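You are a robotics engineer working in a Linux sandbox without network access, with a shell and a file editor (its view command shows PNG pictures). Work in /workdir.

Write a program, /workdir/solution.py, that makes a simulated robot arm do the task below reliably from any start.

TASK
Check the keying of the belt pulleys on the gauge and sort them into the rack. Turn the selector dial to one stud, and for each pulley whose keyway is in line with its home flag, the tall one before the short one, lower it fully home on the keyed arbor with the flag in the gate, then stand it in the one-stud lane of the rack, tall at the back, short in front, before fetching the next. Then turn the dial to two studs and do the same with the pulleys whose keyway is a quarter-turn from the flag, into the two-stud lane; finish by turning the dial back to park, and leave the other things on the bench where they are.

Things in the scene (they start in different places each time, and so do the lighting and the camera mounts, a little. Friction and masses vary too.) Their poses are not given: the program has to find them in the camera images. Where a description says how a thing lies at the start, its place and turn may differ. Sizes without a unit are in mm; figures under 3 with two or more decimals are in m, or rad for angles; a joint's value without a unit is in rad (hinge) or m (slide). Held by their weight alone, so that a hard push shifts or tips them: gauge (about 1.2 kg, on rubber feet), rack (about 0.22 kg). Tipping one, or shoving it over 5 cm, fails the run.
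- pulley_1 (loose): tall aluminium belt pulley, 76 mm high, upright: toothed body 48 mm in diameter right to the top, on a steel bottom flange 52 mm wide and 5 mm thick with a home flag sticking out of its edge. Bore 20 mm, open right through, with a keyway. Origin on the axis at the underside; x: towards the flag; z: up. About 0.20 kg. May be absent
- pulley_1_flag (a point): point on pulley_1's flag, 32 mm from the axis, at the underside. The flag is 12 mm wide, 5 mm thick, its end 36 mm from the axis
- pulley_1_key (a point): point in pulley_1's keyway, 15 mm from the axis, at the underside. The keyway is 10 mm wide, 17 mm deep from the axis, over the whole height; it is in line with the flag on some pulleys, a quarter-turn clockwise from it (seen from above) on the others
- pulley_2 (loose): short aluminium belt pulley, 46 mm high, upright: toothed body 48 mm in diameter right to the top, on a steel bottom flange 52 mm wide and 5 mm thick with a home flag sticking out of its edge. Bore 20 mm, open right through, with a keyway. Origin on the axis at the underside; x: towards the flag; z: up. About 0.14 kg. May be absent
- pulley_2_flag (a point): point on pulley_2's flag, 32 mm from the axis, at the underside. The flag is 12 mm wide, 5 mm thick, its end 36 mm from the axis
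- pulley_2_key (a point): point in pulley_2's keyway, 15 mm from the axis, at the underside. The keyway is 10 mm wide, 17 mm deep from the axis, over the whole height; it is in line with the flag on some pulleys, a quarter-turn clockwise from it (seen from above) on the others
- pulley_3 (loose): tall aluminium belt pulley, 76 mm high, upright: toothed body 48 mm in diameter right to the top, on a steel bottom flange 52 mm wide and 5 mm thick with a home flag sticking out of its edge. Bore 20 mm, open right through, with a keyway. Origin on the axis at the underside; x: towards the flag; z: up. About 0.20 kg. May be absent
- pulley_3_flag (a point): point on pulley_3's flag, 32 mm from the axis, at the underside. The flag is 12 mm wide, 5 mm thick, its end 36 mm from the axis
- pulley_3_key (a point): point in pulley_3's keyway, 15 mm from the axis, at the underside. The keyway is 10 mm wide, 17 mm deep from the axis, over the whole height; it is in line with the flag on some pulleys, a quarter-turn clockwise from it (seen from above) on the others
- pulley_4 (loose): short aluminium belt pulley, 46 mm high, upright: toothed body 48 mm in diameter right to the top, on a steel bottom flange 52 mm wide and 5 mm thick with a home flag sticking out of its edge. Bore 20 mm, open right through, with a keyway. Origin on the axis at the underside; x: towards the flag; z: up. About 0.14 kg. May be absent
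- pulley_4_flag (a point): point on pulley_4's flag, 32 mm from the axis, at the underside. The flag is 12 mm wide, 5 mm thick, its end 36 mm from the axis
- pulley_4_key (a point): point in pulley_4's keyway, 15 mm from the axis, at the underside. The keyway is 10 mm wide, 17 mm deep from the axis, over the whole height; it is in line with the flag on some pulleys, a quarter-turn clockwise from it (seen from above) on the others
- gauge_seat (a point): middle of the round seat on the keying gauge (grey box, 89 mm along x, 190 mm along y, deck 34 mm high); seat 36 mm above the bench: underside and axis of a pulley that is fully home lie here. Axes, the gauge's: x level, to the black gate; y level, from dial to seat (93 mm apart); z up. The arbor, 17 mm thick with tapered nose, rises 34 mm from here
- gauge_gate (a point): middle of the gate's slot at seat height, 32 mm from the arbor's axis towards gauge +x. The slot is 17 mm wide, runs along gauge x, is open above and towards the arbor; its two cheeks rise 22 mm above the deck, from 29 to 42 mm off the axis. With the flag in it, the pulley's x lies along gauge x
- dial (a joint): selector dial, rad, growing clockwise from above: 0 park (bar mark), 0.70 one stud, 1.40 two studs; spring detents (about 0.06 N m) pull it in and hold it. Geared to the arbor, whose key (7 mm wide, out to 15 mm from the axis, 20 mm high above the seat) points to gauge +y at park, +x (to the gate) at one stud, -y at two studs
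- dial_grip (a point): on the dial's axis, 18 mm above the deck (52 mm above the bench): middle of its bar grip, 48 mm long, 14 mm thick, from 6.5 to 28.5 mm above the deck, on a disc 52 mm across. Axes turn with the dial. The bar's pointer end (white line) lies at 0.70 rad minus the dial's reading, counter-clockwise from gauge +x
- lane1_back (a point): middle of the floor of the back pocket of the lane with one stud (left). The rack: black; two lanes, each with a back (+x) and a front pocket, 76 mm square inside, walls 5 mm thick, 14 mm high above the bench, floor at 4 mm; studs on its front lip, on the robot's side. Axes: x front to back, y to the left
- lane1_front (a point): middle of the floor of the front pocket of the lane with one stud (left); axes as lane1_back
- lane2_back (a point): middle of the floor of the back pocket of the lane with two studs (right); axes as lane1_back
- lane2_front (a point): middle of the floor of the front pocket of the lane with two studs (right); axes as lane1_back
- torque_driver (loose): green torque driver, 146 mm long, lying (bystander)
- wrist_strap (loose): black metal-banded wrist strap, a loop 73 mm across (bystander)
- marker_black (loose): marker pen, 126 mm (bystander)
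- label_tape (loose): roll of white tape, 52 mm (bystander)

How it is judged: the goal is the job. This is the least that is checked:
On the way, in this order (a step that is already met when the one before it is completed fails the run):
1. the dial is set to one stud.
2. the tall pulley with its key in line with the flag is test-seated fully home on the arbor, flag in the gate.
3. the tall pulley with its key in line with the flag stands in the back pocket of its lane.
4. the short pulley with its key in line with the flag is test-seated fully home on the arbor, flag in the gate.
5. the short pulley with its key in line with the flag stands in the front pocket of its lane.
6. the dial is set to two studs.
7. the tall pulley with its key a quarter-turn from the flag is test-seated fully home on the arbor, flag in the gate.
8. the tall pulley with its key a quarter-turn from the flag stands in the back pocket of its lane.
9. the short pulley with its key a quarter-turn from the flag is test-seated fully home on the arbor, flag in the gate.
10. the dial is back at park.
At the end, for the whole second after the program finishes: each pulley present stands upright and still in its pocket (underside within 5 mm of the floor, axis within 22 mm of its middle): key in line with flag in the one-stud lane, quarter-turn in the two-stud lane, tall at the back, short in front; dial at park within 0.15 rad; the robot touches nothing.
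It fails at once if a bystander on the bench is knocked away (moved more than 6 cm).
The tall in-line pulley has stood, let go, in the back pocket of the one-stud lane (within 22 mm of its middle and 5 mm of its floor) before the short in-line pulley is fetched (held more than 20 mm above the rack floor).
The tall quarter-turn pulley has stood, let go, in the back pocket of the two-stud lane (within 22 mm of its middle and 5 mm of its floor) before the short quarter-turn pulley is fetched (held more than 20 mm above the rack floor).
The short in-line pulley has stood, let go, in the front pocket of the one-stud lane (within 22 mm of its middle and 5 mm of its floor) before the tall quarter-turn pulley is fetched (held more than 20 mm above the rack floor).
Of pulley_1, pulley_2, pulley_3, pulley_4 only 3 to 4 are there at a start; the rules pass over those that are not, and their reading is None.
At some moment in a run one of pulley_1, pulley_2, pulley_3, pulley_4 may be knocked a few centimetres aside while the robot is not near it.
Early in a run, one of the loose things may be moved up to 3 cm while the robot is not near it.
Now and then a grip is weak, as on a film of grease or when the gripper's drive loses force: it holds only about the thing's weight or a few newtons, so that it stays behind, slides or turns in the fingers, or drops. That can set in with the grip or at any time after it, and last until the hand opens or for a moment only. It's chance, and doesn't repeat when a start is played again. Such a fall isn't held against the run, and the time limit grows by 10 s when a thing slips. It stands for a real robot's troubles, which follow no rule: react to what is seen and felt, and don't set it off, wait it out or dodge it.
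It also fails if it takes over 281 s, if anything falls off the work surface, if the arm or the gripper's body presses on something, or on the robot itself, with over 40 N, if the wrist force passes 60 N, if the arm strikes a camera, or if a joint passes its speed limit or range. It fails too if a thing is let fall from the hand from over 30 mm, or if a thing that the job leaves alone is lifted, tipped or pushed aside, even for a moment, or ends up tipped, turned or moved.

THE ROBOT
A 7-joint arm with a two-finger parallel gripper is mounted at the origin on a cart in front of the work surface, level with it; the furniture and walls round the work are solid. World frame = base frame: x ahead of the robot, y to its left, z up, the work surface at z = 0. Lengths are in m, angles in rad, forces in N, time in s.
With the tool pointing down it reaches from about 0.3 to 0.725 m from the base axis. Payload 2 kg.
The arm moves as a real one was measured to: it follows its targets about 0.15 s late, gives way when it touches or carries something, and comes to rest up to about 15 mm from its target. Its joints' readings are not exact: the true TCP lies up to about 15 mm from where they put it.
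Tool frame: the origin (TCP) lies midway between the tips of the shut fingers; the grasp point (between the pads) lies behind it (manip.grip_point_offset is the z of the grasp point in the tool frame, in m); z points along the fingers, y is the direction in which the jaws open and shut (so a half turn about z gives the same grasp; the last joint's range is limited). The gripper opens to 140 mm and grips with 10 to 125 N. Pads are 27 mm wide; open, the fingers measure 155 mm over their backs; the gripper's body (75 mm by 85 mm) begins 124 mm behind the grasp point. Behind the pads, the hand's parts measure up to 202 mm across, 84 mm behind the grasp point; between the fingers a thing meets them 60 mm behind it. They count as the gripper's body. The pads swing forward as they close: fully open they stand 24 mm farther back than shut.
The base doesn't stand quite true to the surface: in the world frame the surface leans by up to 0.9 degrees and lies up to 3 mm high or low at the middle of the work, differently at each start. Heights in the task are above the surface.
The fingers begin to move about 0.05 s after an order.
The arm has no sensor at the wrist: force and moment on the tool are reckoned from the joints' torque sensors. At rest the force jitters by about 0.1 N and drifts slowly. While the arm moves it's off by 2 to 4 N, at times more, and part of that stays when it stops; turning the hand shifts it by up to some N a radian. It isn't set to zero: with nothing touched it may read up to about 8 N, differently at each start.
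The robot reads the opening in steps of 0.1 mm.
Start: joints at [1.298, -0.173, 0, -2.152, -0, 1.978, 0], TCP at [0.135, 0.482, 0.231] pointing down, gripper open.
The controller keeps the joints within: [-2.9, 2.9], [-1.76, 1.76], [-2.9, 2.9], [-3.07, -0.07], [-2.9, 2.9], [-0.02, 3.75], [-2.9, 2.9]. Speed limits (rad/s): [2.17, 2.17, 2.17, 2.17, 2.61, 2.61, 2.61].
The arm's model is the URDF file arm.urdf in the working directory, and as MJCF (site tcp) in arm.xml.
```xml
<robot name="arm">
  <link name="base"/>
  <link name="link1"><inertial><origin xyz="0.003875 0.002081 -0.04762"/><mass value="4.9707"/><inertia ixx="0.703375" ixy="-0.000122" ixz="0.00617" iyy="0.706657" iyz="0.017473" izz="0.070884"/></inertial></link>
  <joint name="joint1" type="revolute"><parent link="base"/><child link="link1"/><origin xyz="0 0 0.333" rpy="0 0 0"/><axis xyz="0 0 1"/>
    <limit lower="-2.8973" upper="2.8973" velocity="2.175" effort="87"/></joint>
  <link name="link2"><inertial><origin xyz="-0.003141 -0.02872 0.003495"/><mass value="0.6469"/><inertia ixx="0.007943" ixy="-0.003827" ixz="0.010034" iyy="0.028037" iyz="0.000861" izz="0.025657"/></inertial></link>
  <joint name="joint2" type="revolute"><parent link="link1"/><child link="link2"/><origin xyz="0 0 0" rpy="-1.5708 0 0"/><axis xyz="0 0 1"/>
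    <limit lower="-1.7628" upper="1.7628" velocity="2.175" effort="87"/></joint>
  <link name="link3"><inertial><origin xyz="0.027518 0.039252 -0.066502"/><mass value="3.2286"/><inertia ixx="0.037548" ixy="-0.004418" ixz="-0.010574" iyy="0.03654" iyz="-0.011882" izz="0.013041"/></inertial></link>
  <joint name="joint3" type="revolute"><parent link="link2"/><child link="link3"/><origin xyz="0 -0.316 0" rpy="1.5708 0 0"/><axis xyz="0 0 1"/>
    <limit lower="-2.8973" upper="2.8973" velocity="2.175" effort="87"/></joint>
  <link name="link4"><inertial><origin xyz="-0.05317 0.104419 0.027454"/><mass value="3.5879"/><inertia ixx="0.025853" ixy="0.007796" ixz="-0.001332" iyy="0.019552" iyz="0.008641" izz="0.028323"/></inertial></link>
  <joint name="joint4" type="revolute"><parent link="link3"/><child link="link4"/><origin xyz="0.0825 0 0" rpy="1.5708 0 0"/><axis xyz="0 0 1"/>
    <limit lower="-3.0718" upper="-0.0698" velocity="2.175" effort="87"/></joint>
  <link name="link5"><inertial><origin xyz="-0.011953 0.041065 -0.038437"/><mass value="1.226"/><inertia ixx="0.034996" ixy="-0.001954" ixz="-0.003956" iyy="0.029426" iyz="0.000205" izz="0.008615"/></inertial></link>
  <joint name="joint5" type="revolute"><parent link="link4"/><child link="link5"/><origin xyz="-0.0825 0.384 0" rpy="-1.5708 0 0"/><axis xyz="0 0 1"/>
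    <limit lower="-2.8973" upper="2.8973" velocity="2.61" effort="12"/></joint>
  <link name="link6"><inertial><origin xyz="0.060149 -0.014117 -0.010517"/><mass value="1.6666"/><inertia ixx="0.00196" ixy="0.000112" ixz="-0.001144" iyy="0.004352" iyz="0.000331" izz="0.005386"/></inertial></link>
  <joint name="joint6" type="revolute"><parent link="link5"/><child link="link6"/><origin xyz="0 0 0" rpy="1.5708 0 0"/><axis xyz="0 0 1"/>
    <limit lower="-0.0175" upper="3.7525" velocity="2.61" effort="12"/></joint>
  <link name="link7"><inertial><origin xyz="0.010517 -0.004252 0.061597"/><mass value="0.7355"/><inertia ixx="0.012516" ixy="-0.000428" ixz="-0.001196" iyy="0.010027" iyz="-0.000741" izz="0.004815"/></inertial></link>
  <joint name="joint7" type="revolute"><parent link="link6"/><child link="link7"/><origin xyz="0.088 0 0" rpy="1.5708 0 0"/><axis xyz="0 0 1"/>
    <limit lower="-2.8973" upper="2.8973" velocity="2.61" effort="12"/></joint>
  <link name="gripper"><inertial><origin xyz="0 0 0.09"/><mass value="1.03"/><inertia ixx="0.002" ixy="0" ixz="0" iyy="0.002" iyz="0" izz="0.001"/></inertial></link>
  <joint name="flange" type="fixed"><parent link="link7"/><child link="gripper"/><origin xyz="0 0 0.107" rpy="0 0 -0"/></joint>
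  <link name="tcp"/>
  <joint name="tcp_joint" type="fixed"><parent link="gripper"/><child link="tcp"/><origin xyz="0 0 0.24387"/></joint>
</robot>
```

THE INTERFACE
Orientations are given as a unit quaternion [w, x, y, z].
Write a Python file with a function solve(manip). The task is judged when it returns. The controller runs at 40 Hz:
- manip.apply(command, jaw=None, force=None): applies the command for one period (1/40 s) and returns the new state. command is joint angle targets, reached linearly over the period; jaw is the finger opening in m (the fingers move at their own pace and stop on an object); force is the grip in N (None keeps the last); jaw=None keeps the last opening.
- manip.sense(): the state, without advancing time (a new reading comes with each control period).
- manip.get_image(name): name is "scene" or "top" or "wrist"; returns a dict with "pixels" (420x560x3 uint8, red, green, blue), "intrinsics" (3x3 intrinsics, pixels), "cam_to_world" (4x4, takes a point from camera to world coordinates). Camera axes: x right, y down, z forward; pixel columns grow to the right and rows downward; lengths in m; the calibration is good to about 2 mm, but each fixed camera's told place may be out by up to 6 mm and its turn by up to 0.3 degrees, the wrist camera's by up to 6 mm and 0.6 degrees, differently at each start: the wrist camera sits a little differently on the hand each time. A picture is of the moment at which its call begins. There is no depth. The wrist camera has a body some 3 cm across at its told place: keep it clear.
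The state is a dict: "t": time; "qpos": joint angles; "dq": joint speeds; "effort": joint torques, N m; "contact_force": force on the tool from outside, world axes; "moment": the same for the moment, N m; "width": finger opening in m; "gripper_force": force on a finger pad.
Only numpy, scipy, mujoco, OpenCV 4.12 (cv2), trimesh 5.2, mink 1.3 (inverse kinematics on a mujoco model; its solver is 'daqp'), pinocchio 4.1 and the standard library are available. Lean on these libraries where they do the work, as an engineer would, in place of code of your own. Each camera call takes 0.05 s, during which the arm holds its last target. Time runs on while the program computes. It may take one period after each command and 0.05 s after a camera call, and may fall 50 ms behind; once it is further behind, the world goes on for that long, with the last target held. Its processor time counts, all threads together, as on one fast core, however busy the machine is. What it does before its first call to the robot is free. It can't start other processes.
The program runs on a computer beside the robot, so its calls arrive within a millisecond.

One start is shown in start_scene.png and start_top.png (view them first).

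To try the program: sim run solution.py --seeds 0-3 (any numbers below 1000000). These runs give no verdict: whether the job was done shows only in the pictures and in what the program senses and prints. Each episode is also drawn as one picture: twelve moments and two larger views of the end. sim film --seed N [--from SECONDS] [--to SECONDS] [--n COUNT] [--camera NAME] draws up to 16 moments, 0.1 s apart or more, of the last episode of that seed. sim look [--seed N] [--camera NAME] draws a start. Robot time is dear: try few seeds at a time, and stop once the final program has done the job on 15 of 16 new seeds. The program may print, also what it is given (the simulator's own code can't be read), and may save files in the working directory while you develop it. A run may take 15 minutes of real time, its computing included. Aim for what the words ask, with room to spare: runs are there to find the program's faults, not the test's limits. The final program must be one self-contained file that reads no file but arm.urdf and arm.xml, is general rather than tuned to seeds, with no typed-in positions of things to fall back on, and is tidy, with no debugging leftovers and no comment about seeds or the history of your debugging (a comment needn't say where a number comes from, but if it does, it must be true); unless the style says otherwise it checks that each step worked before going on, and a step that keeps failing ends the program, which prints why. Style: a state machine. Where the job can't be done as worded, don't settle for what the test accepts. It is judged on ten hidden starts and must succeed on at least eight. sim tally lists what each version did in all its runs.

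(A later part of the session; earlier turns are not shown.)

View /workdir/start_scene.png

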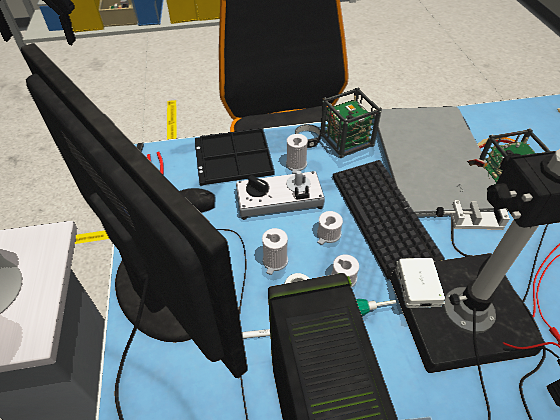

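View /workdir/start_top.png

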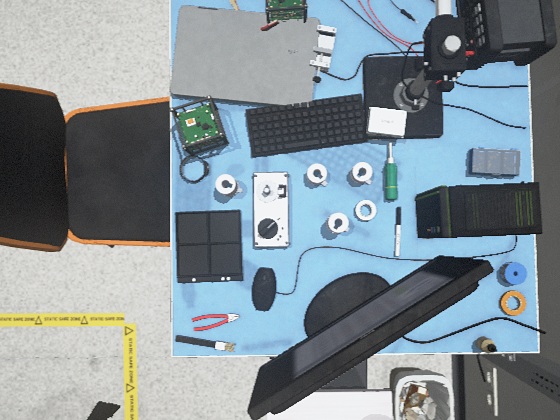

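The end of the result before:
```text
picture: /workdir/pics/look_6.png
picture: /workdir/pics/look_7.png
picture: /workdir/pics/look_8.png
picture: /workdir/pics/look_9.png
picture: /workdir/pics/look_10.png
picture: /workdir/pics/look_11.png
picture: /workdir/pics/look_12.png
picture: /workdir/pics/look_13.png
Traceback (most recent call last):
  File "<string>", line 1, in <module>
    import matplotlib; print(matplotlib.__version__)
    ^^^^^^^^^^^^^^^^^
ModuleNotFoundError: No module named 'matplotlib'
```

```bash
cd /workdir; python -c "
import cv2,numpy as np
ims=[cv2.imread(f'pics/look_{i}.png') for i in range(6,14)]
cv2.imwrite('pics/m1.png',np.vstack([np.hstack(ims[i:i+3]) for i in (0,3)]))
c=[cv2.resize(i[120:320,150:430],None,fx=2,fy=2,interpolation=cv2.INTER_CUBIC) for i in ims]+[np.zeros((400,560,3),np.uint8)]
cv2.imwrite('pics/m2.png',np.vstack([np.hstack(c[i:i+3]) for i in (0,3,6)]))
"
```

View /workdir/pics/m1.png

View /workdir/pics/m2.png

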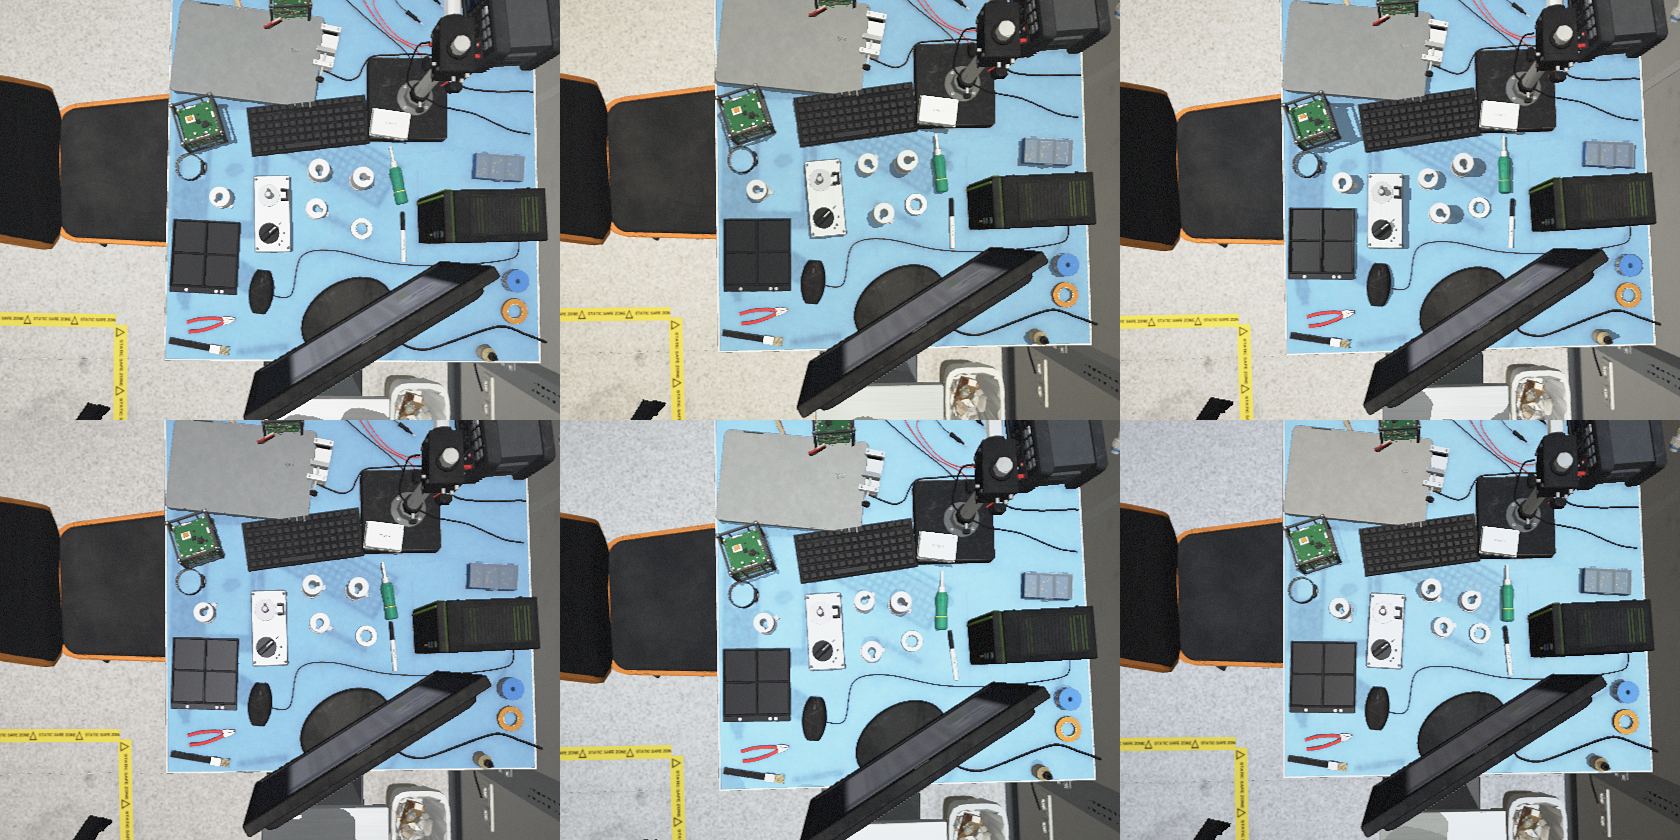

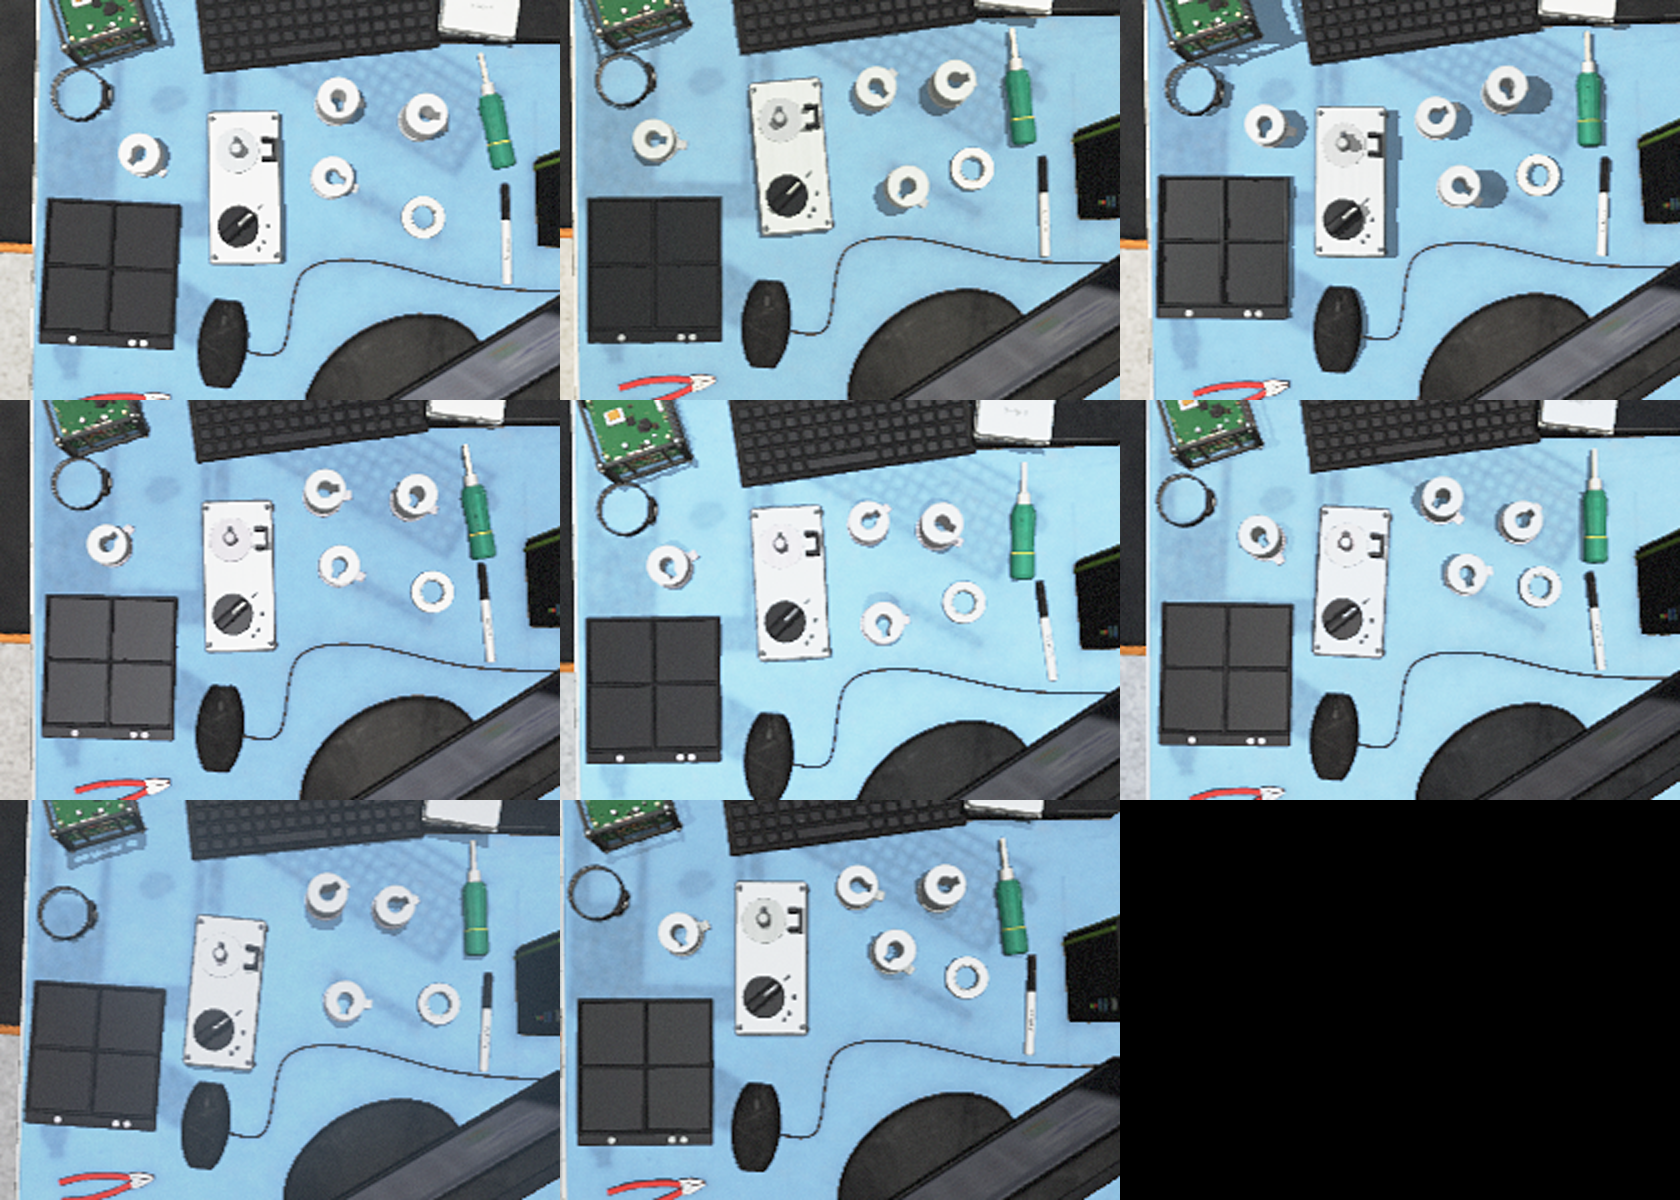

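```bash
cd /workdir; cat > u.py <<'E'
import numpy as np, cv2, pickle, glob
def ray(im,u,v):
    K=im['intrinsics'];T=im['cam_to_world']
    d=T[:3,:3]@np.linalg.solve(K,[u,v,1.]); return T[:3,3],d/np.linalg.norm(d)
def onz(im,u,v,z):
    o,d=ray(im,u,v); return o+d*(z-o[2])/d[2]
def tri(*obs):
    A=np.zeros((3,3));b=np.zeros(3)
    for im,u,v in obs:
        o,d=ray(im,u,v);P=np.eye(3)-np.outer(d,d);A+=P;b+=P@o
    p=np.linalg.solve(A,b)
    return p.round(3),[round(float(np.linalg.norm(np.cross(p-ray(*o)[0],ray(*o)[1]))),4) for o in obs]
def save(name,px,f=2):
    cv2.imwrite('pics/'+name,cv2.resize(px[...,::-1],None,fx=f,fy=f,interpolation=cv2.INTER_CUBIC))
E
python -c "
from u import *
d=pickle.load(open(sorted(glob.glob('d/p0*'))[0],'rb'))
print(d['top']['cam_to_world'])
save('a.png',d['top']['pixels'],3);save('b.png',d['scene']['pixels'],3)
"
```

View /workdir/pics/a.png

View /workdir/pics/b.png

```text
[[ 0.00268807 -0.99851654  0.05438284  0.53235398]
 [-0.99997301 -0.00231221  0.00697309  0.08455478]
 [-0.00683701 -0.05440012 -0.99849581  1.37842228]
 [ 0.          0.          0.          1.        ]]
```

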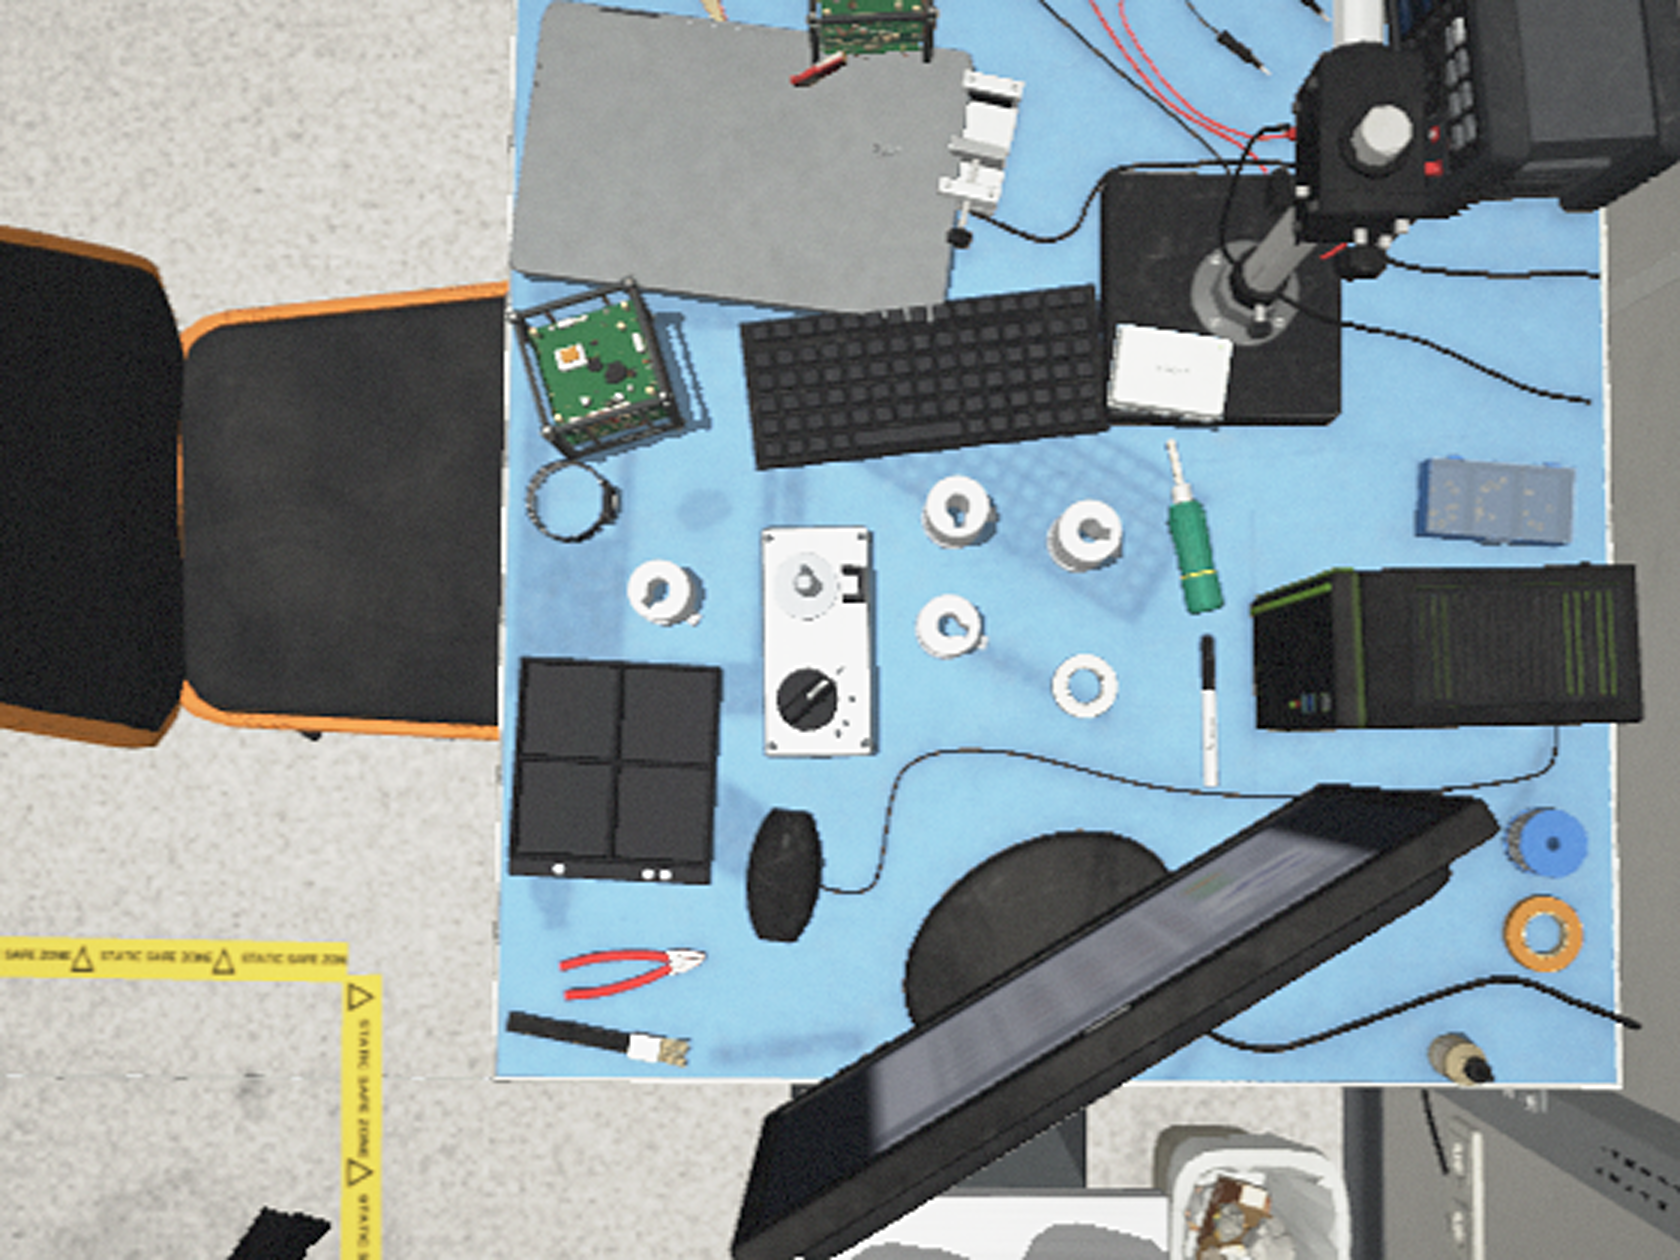

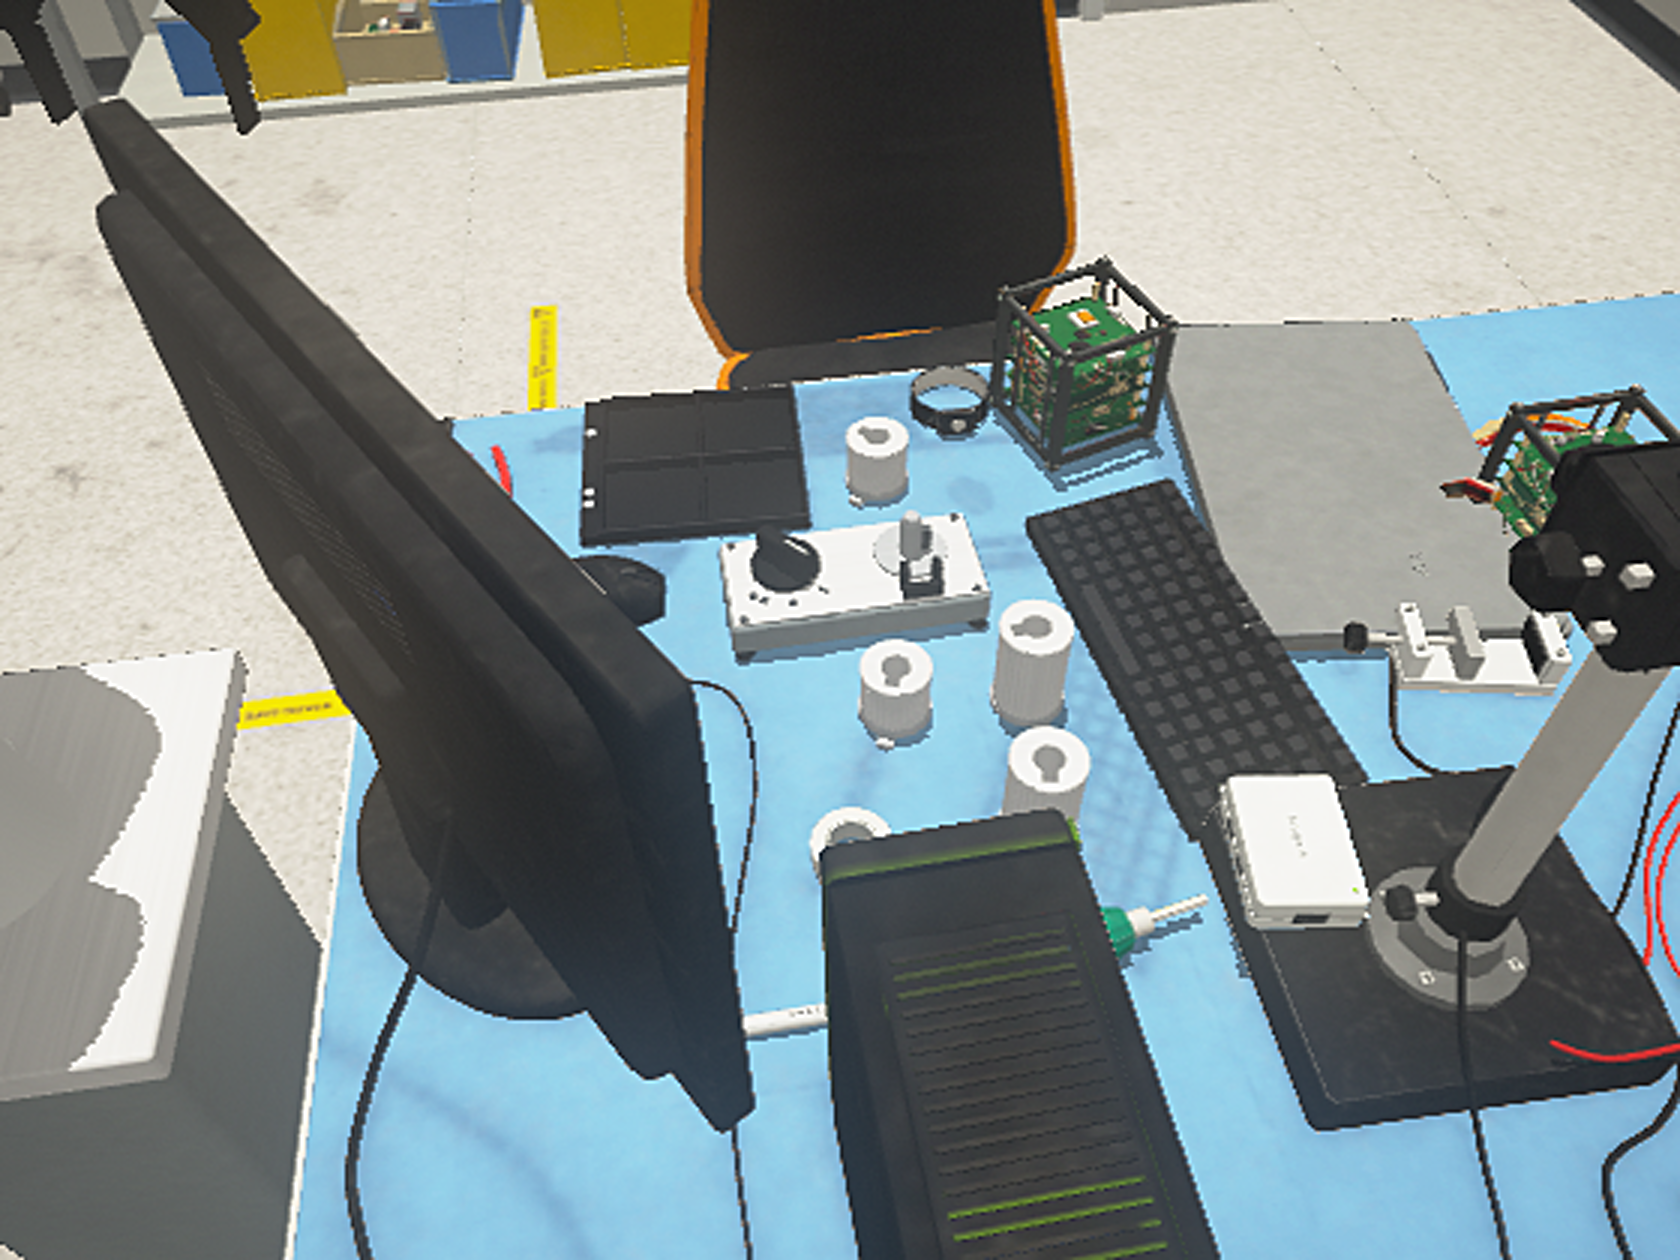

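```bash
cd /workdir; python -c "
from u import *
d=pickle.load(open(sorted(glob.glob('d/p0*'))[0],'rb'))
T,S=d['top'],d['scene']
def t(n,a,b): print(n,tri((T,a[0]/3-.33,a[1]/3-.33),(S,b[0]/3-.33,b[1]/3-.33)))
t('mon top left front',(735,1245),(120,100))
t('mon top right front',(1480,800),(690,685))
t('mon top right back',(1497,825),(640,725))
t('mon bot right',(1320,787),(752,1105))
t('pc top front near',(1362,725),(822,850))
t('pc top front far',(1352,568),(1065,812))
t('cube',(630,283),(1172,322))
t('cube',(545,432),(1003,292))
t('cube',(668,388),(1062,355))
t('micro knob',(1360,260),(1545,570))
t('arbor',(803,578),(910,518))
t('p',(660,590),(877,437))
t('p',(958,508),(1036,625))
t('p',(1090,531),(1048,757))
t('p',(948,625),(896,667))
t('tape',(1085,686),(852,840))
t('stud',(558,869),(591,432))
t('finger',(325,1222),(248,130))
t('whitebox',(1118,325),(1330,775))
for n,u,v,z in [('dial',807,698,.06),('rack',522,660,.014),('rack',720,668,.014),('rack',712,882,.014),('mouse',785,875,.03),('kb',758,468,.02),('kb',1105,430,.02),('strap',572,500,.01),('mon bl',765,1115,.1)]: print(n,onz(T,u/3,v/3,z).round(3))
"
```

```text
mon top left front (array([0.234, 0.164, 0.418]), [0.005, 0.005])
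mon top right front (array([ 0.493, -0.27 ,  0.409]), [0.002, 0.002])
mon top right back (array([ 0.477, -0.281,  0.405]), [0.0031, 0.0031])
mon bot right (array([ 0.49 , -0.267,  0.072]), [0.0013, 0.0013])
pc top front near (array([ 0.536, -0.244,  0.262]), [0.0032, 0.0032])
pc top front far (array([ 0.643, -0.24 ,  0.258]), [0.0041, 0.0041])
cube (array([0.88 , 0.276, 0.124]), [0.001, 0.001])
cube (array([0.763, 0.341, 0.123]), [0.0021, 0.0021])
cube (array([0.791, 0.247, 0.126]), [0.0075, 0.0075])
micro knob (array([ 0.831, -0.22 ,  0.353]), [0.0019, 0.0019])
arbor (array([0.652, 0.144, 0.075]), [0.0042, 0.0042])
p (array([0.646, 0.26 , 0.056]), [0.0021, 0.0021])
p (array([0.711, 0.02 , 0.083]), [0.0014, 0.0014])
p (array([ 0.692, -0.085,  0.08 ]), [0.002, 0.002])
p (array([0.619, 0.027, 0.05 ]), [0.002, 0.002])
tape (array([ 0.57 , -0.087,  0.024]), [0.0021, 0.0021])
stud (array([0.418, 0.345, 0.024]), [0.0027, 0.0027])
finger (array([0.201, 0.454, 0.258]), [0.0031, 0.0031])
whitebox (array([ 0.864, -0.111,  0.059]), [0.0009, 0.0009])
dial [0.56  0.139 0.06 ]
rack [0.593 0.379 0.014]
rack [0.586 0.214 0.014]
rack [0.409 0.219 0.014]
mouse [0.417 0.158 0.03 ]
kb [0.753 0.183 0.02 ]
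kb [ 0.785 -0.107  0.02 ]
strap [0.727 0.34  0.01 ]
mon bl [0.239 0.168 0.1  ]
```

```bash
cd /workdir; cat > lib0.py <<'E'
import numpy as np, mujoco, mink, pickle, time
from scipy.spatial.transform import Rotation as Rot
DT=1/40
def down(yaw):
    c,s=np.cos(yaw),np.sin(yaw); return np.array([[c,s,0],[s,-c,0],[0,0,-1.]])
class Arm:
    def __init__(s,manip):
        s.model=mujoco.MjModel.from_xml_path('arm.xml'); s.data=mujoco.MjData(s.model)
        s.cfg=mink.Configuration(s.model)
        s.task=mink.FrameTask('tcp','site',1.,0.5)
        s.post=mink.PostureTask(s.model,cost=[0,0,0.3,0,0,0,0]); s.post.set_target(np.zeros(7))
        s.lim=[mink.ConfigurationLimit(s.model)]
        s.ik(np.array([.5,0,.2]),0,np.array([0,0,0,-2,0,2,0.]))
        s.m=manip; s.s=manip.sense(); s.q=s.s['qpos'].copy(); s.bias=np.zeros(7)
        s.p,R=s.fk(s.q); s.yaw=np.arctan2(R[1,0],R[0,0]); s.log=[]; s.ims=[]; s.jaw=None; s.force=None; s.tag=''
    def fk(s,q):
        s.data.qpos[:]=q; mujoco.mj_kinematics(s.model,s.data)
        return s.data.site_xpos[0].copy(), s.data.site_xmat[0].reshape(3,3).copy()
    def ik(s,p,yaw,q):
        s.cfg.update(q); s.task.set_target(mink.SE3.from_rotation_and_translation(mink.SO3.from_matrix(down(yaw)),p))
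        for _ in range(2):
            s.cfg.integrate_inplace(mink.solve_ik(s.cfg,[s.task,s.post],1.,'daqp',1e-6,limits=s.lim),1.)
        return s.cfg.q.copy()
    def step(s,extra=0):
        c=s.q+s.bias+extra
        s.s=s.m.apply(c,jaw=s.jaw,force=s.force)
        s.log.append(dict(s.s,ref=s.q.copy(),cmd=c,tag=s.tag))
    def move(s,p,yaw,v=.25,w=1.):
        p=np.array(p,float);p0,y0=s.p.copy(),s.yaw
        T=max(.4,1.6*np.linalg.norm(p-p0)/v,1.6*abs(yaw-y0)/w); n=int(T/DT)
        for i in range(1,n+1):
            a=i/n;a=a*a*(3-2*a); s.p=p0+a*(p-p0); s.yaw=y0+a*(yaw-y0)
            s.q=s.ik(s.p,s.yaw,s.q); s.step()
    def hold(s,T,ki=0):
        for _ in range(int(T/DT)):
            s.bias+=ki*DT*(s.q-s.s['qpos']); s.step()
    def snap(s,name,cams=('wrist',)):
        for c in cams:
            st=s.m.sense(); im=s.m.get_image(c); s.ims.append(dict(im,name=name,cam=c,s=st))
    def dump(s,f): pickle.dump(dict(log=s.log,ims=s.ims),open(f,'wb'))
E
cat > probe1.py <<'E'
import sys; sys.path.insert(0,'/workdir')
from lib0 import *
def solve(manip):
    a=Arm(manip); a.snap('start',('wrist','top','scene'))
    H=np.pi/2
    def go(n,p,y,ki=3):
        a.tag='move'; a.move(p,y); a.tag='hold'; a.hold(.6); e0=a.fk(a.s['qpos'])[0]-a.p
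        a.tag='int';a.hold(1.,ki); a.tag='hold';a.hold(.2); e1=a.fk(a.s['qpos'])[0]-a.p; a.snap(n)
        print(n,round(a.s['t'],1),(e0*1e3).round(1),(e1*1e3).round(1),a.bias.round(3),a.s['contact_force'].round(1))
    go('rack',[.5,.38,.2],H)
    go('g1',[.6,.2,.2],H)
    go('g2',[.6,.2,.12],H)
    go('g3',[.65,.145,.12],H)
    go('g4',[.65,.145,.12],0)
    go('g5',[.6,.1,.12],-H)
    go('p1',[.68,.02,.16],0)
    go('p2',[.66,.02,.12],H)
    go('p3',[.69,-.085,.12],H)
    a.snap('p3',('top','scene'))
    a.dump('d/p1.pk')
E
sim run probe1.py --seeds 0
```

```text
seed 0: ran (33.35 s)
  peaks (forces smoothed over 0.04 s; joint_speed as a share of its limit): {'wrist_N': 2.89, 'joint_speed': 0.39}
  printed:
    rack 4.3 [ 1.7  1.8 -3.4] [ 0.4  0.3 -0.3] [-0.017  0.016  0.016  0.036 -0.    -0.042 -0.018] [ 0.1  3.2 -3.8]
    g1 7.5 [-0.4  0.1 -0.1] [-0.4  0.  -0.1] [ 0.003  0.011 -0.004  0.029 -0.    -0.032 -0.008] [ 0.5  3.9 -4.9]
    g2 9.8 [-2.1 -0.4 -0.3] [-1.  -0.5  0.7] [ 0.019 -0.026 -0.02  -0.034 -0.     0.035  0.002] [ 0.3  0.4 -4.2]
    g3 12.1 [1.9 0.2 1.5] [ 0.9  0.5 -0.6] [-0.016  0.016  0.017  0.037 -0.    -0.043 -0.019] [ 1.9  1.8 -4.7]
    g4 16.4 [ 1.3 -0.4 -0.4] [ 1.1  0.2 -0.4] [-0.005 -0.006  0.007  0.005 -0.    -0.022  0.025] [ 3.7  0.5 -4. ]
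    g5 20.8 [-6.2  1.1  0. ] [-0.4 -0.1  0.5] [ 0.002 -0.023 -0.003 -0.028 -0.     0.032  0.014] [ 2.2 -6.4 -4.3]
    p1 25.1 [5.2 0.4 2.5] [ 0.9 -0.8 -0.3] [-0.009  0.017  0.009  0.039 -0.    -0.046 -0.019] [ 2.8  0.1 -3.6]
    p2 29.4 [-2.8 -1.  -1. ] [-1.7 -0.1  0.8] [-0.015 -0.024  0.015 -0.033 -0.     0.036 -0.014] [-0.1  1.3 -3.9]
    p3 31.9 [4.1 0.4 1.1] [ 1.2  0.3 -0.6] [ 0.015  0.017 -0.018  0.04  -0.    -0.041 -0.011] [ 1.  2. -3.]
seed 0 drawn, picture: /workdir/pics/film_3_0.png
1 run
```

View /workdir/pics/film_3_0.png

```bash
cd /workdir; cat >> u.py <<'E'
def mont(name,ims,cols=3,f=1,labels=None):
    ims=[cv2.resize(np.ascontiguousarray(i[...,::-1]),None,fx=f,fy=f,interpolation=cv2.INTER_CUBIC) for i in ims]
    if labels:
        for i,l in zip(ims,labels): cv2.putText(i,str(l),(4,16),0,.5,(0,0,255),1)
    while len(ims)%cols: ims.append(ims[0]*0)
    cv2.imwrite('pics/'+name,np.vstack([np.hstack(ims[i:i+cols]) for i in range(0,len(ims),cols)]))
E
python -c "
from u import *
d=pickle.load(open('d/p1.pk','rb'))
w=[i for i in d['ims'] if i['cam']=='wrist'][1:]
mont('a.png',[i['pixels'] for i in w],labels=[i['name'] for i in w])
"
```

View /workdir/pics/a.png

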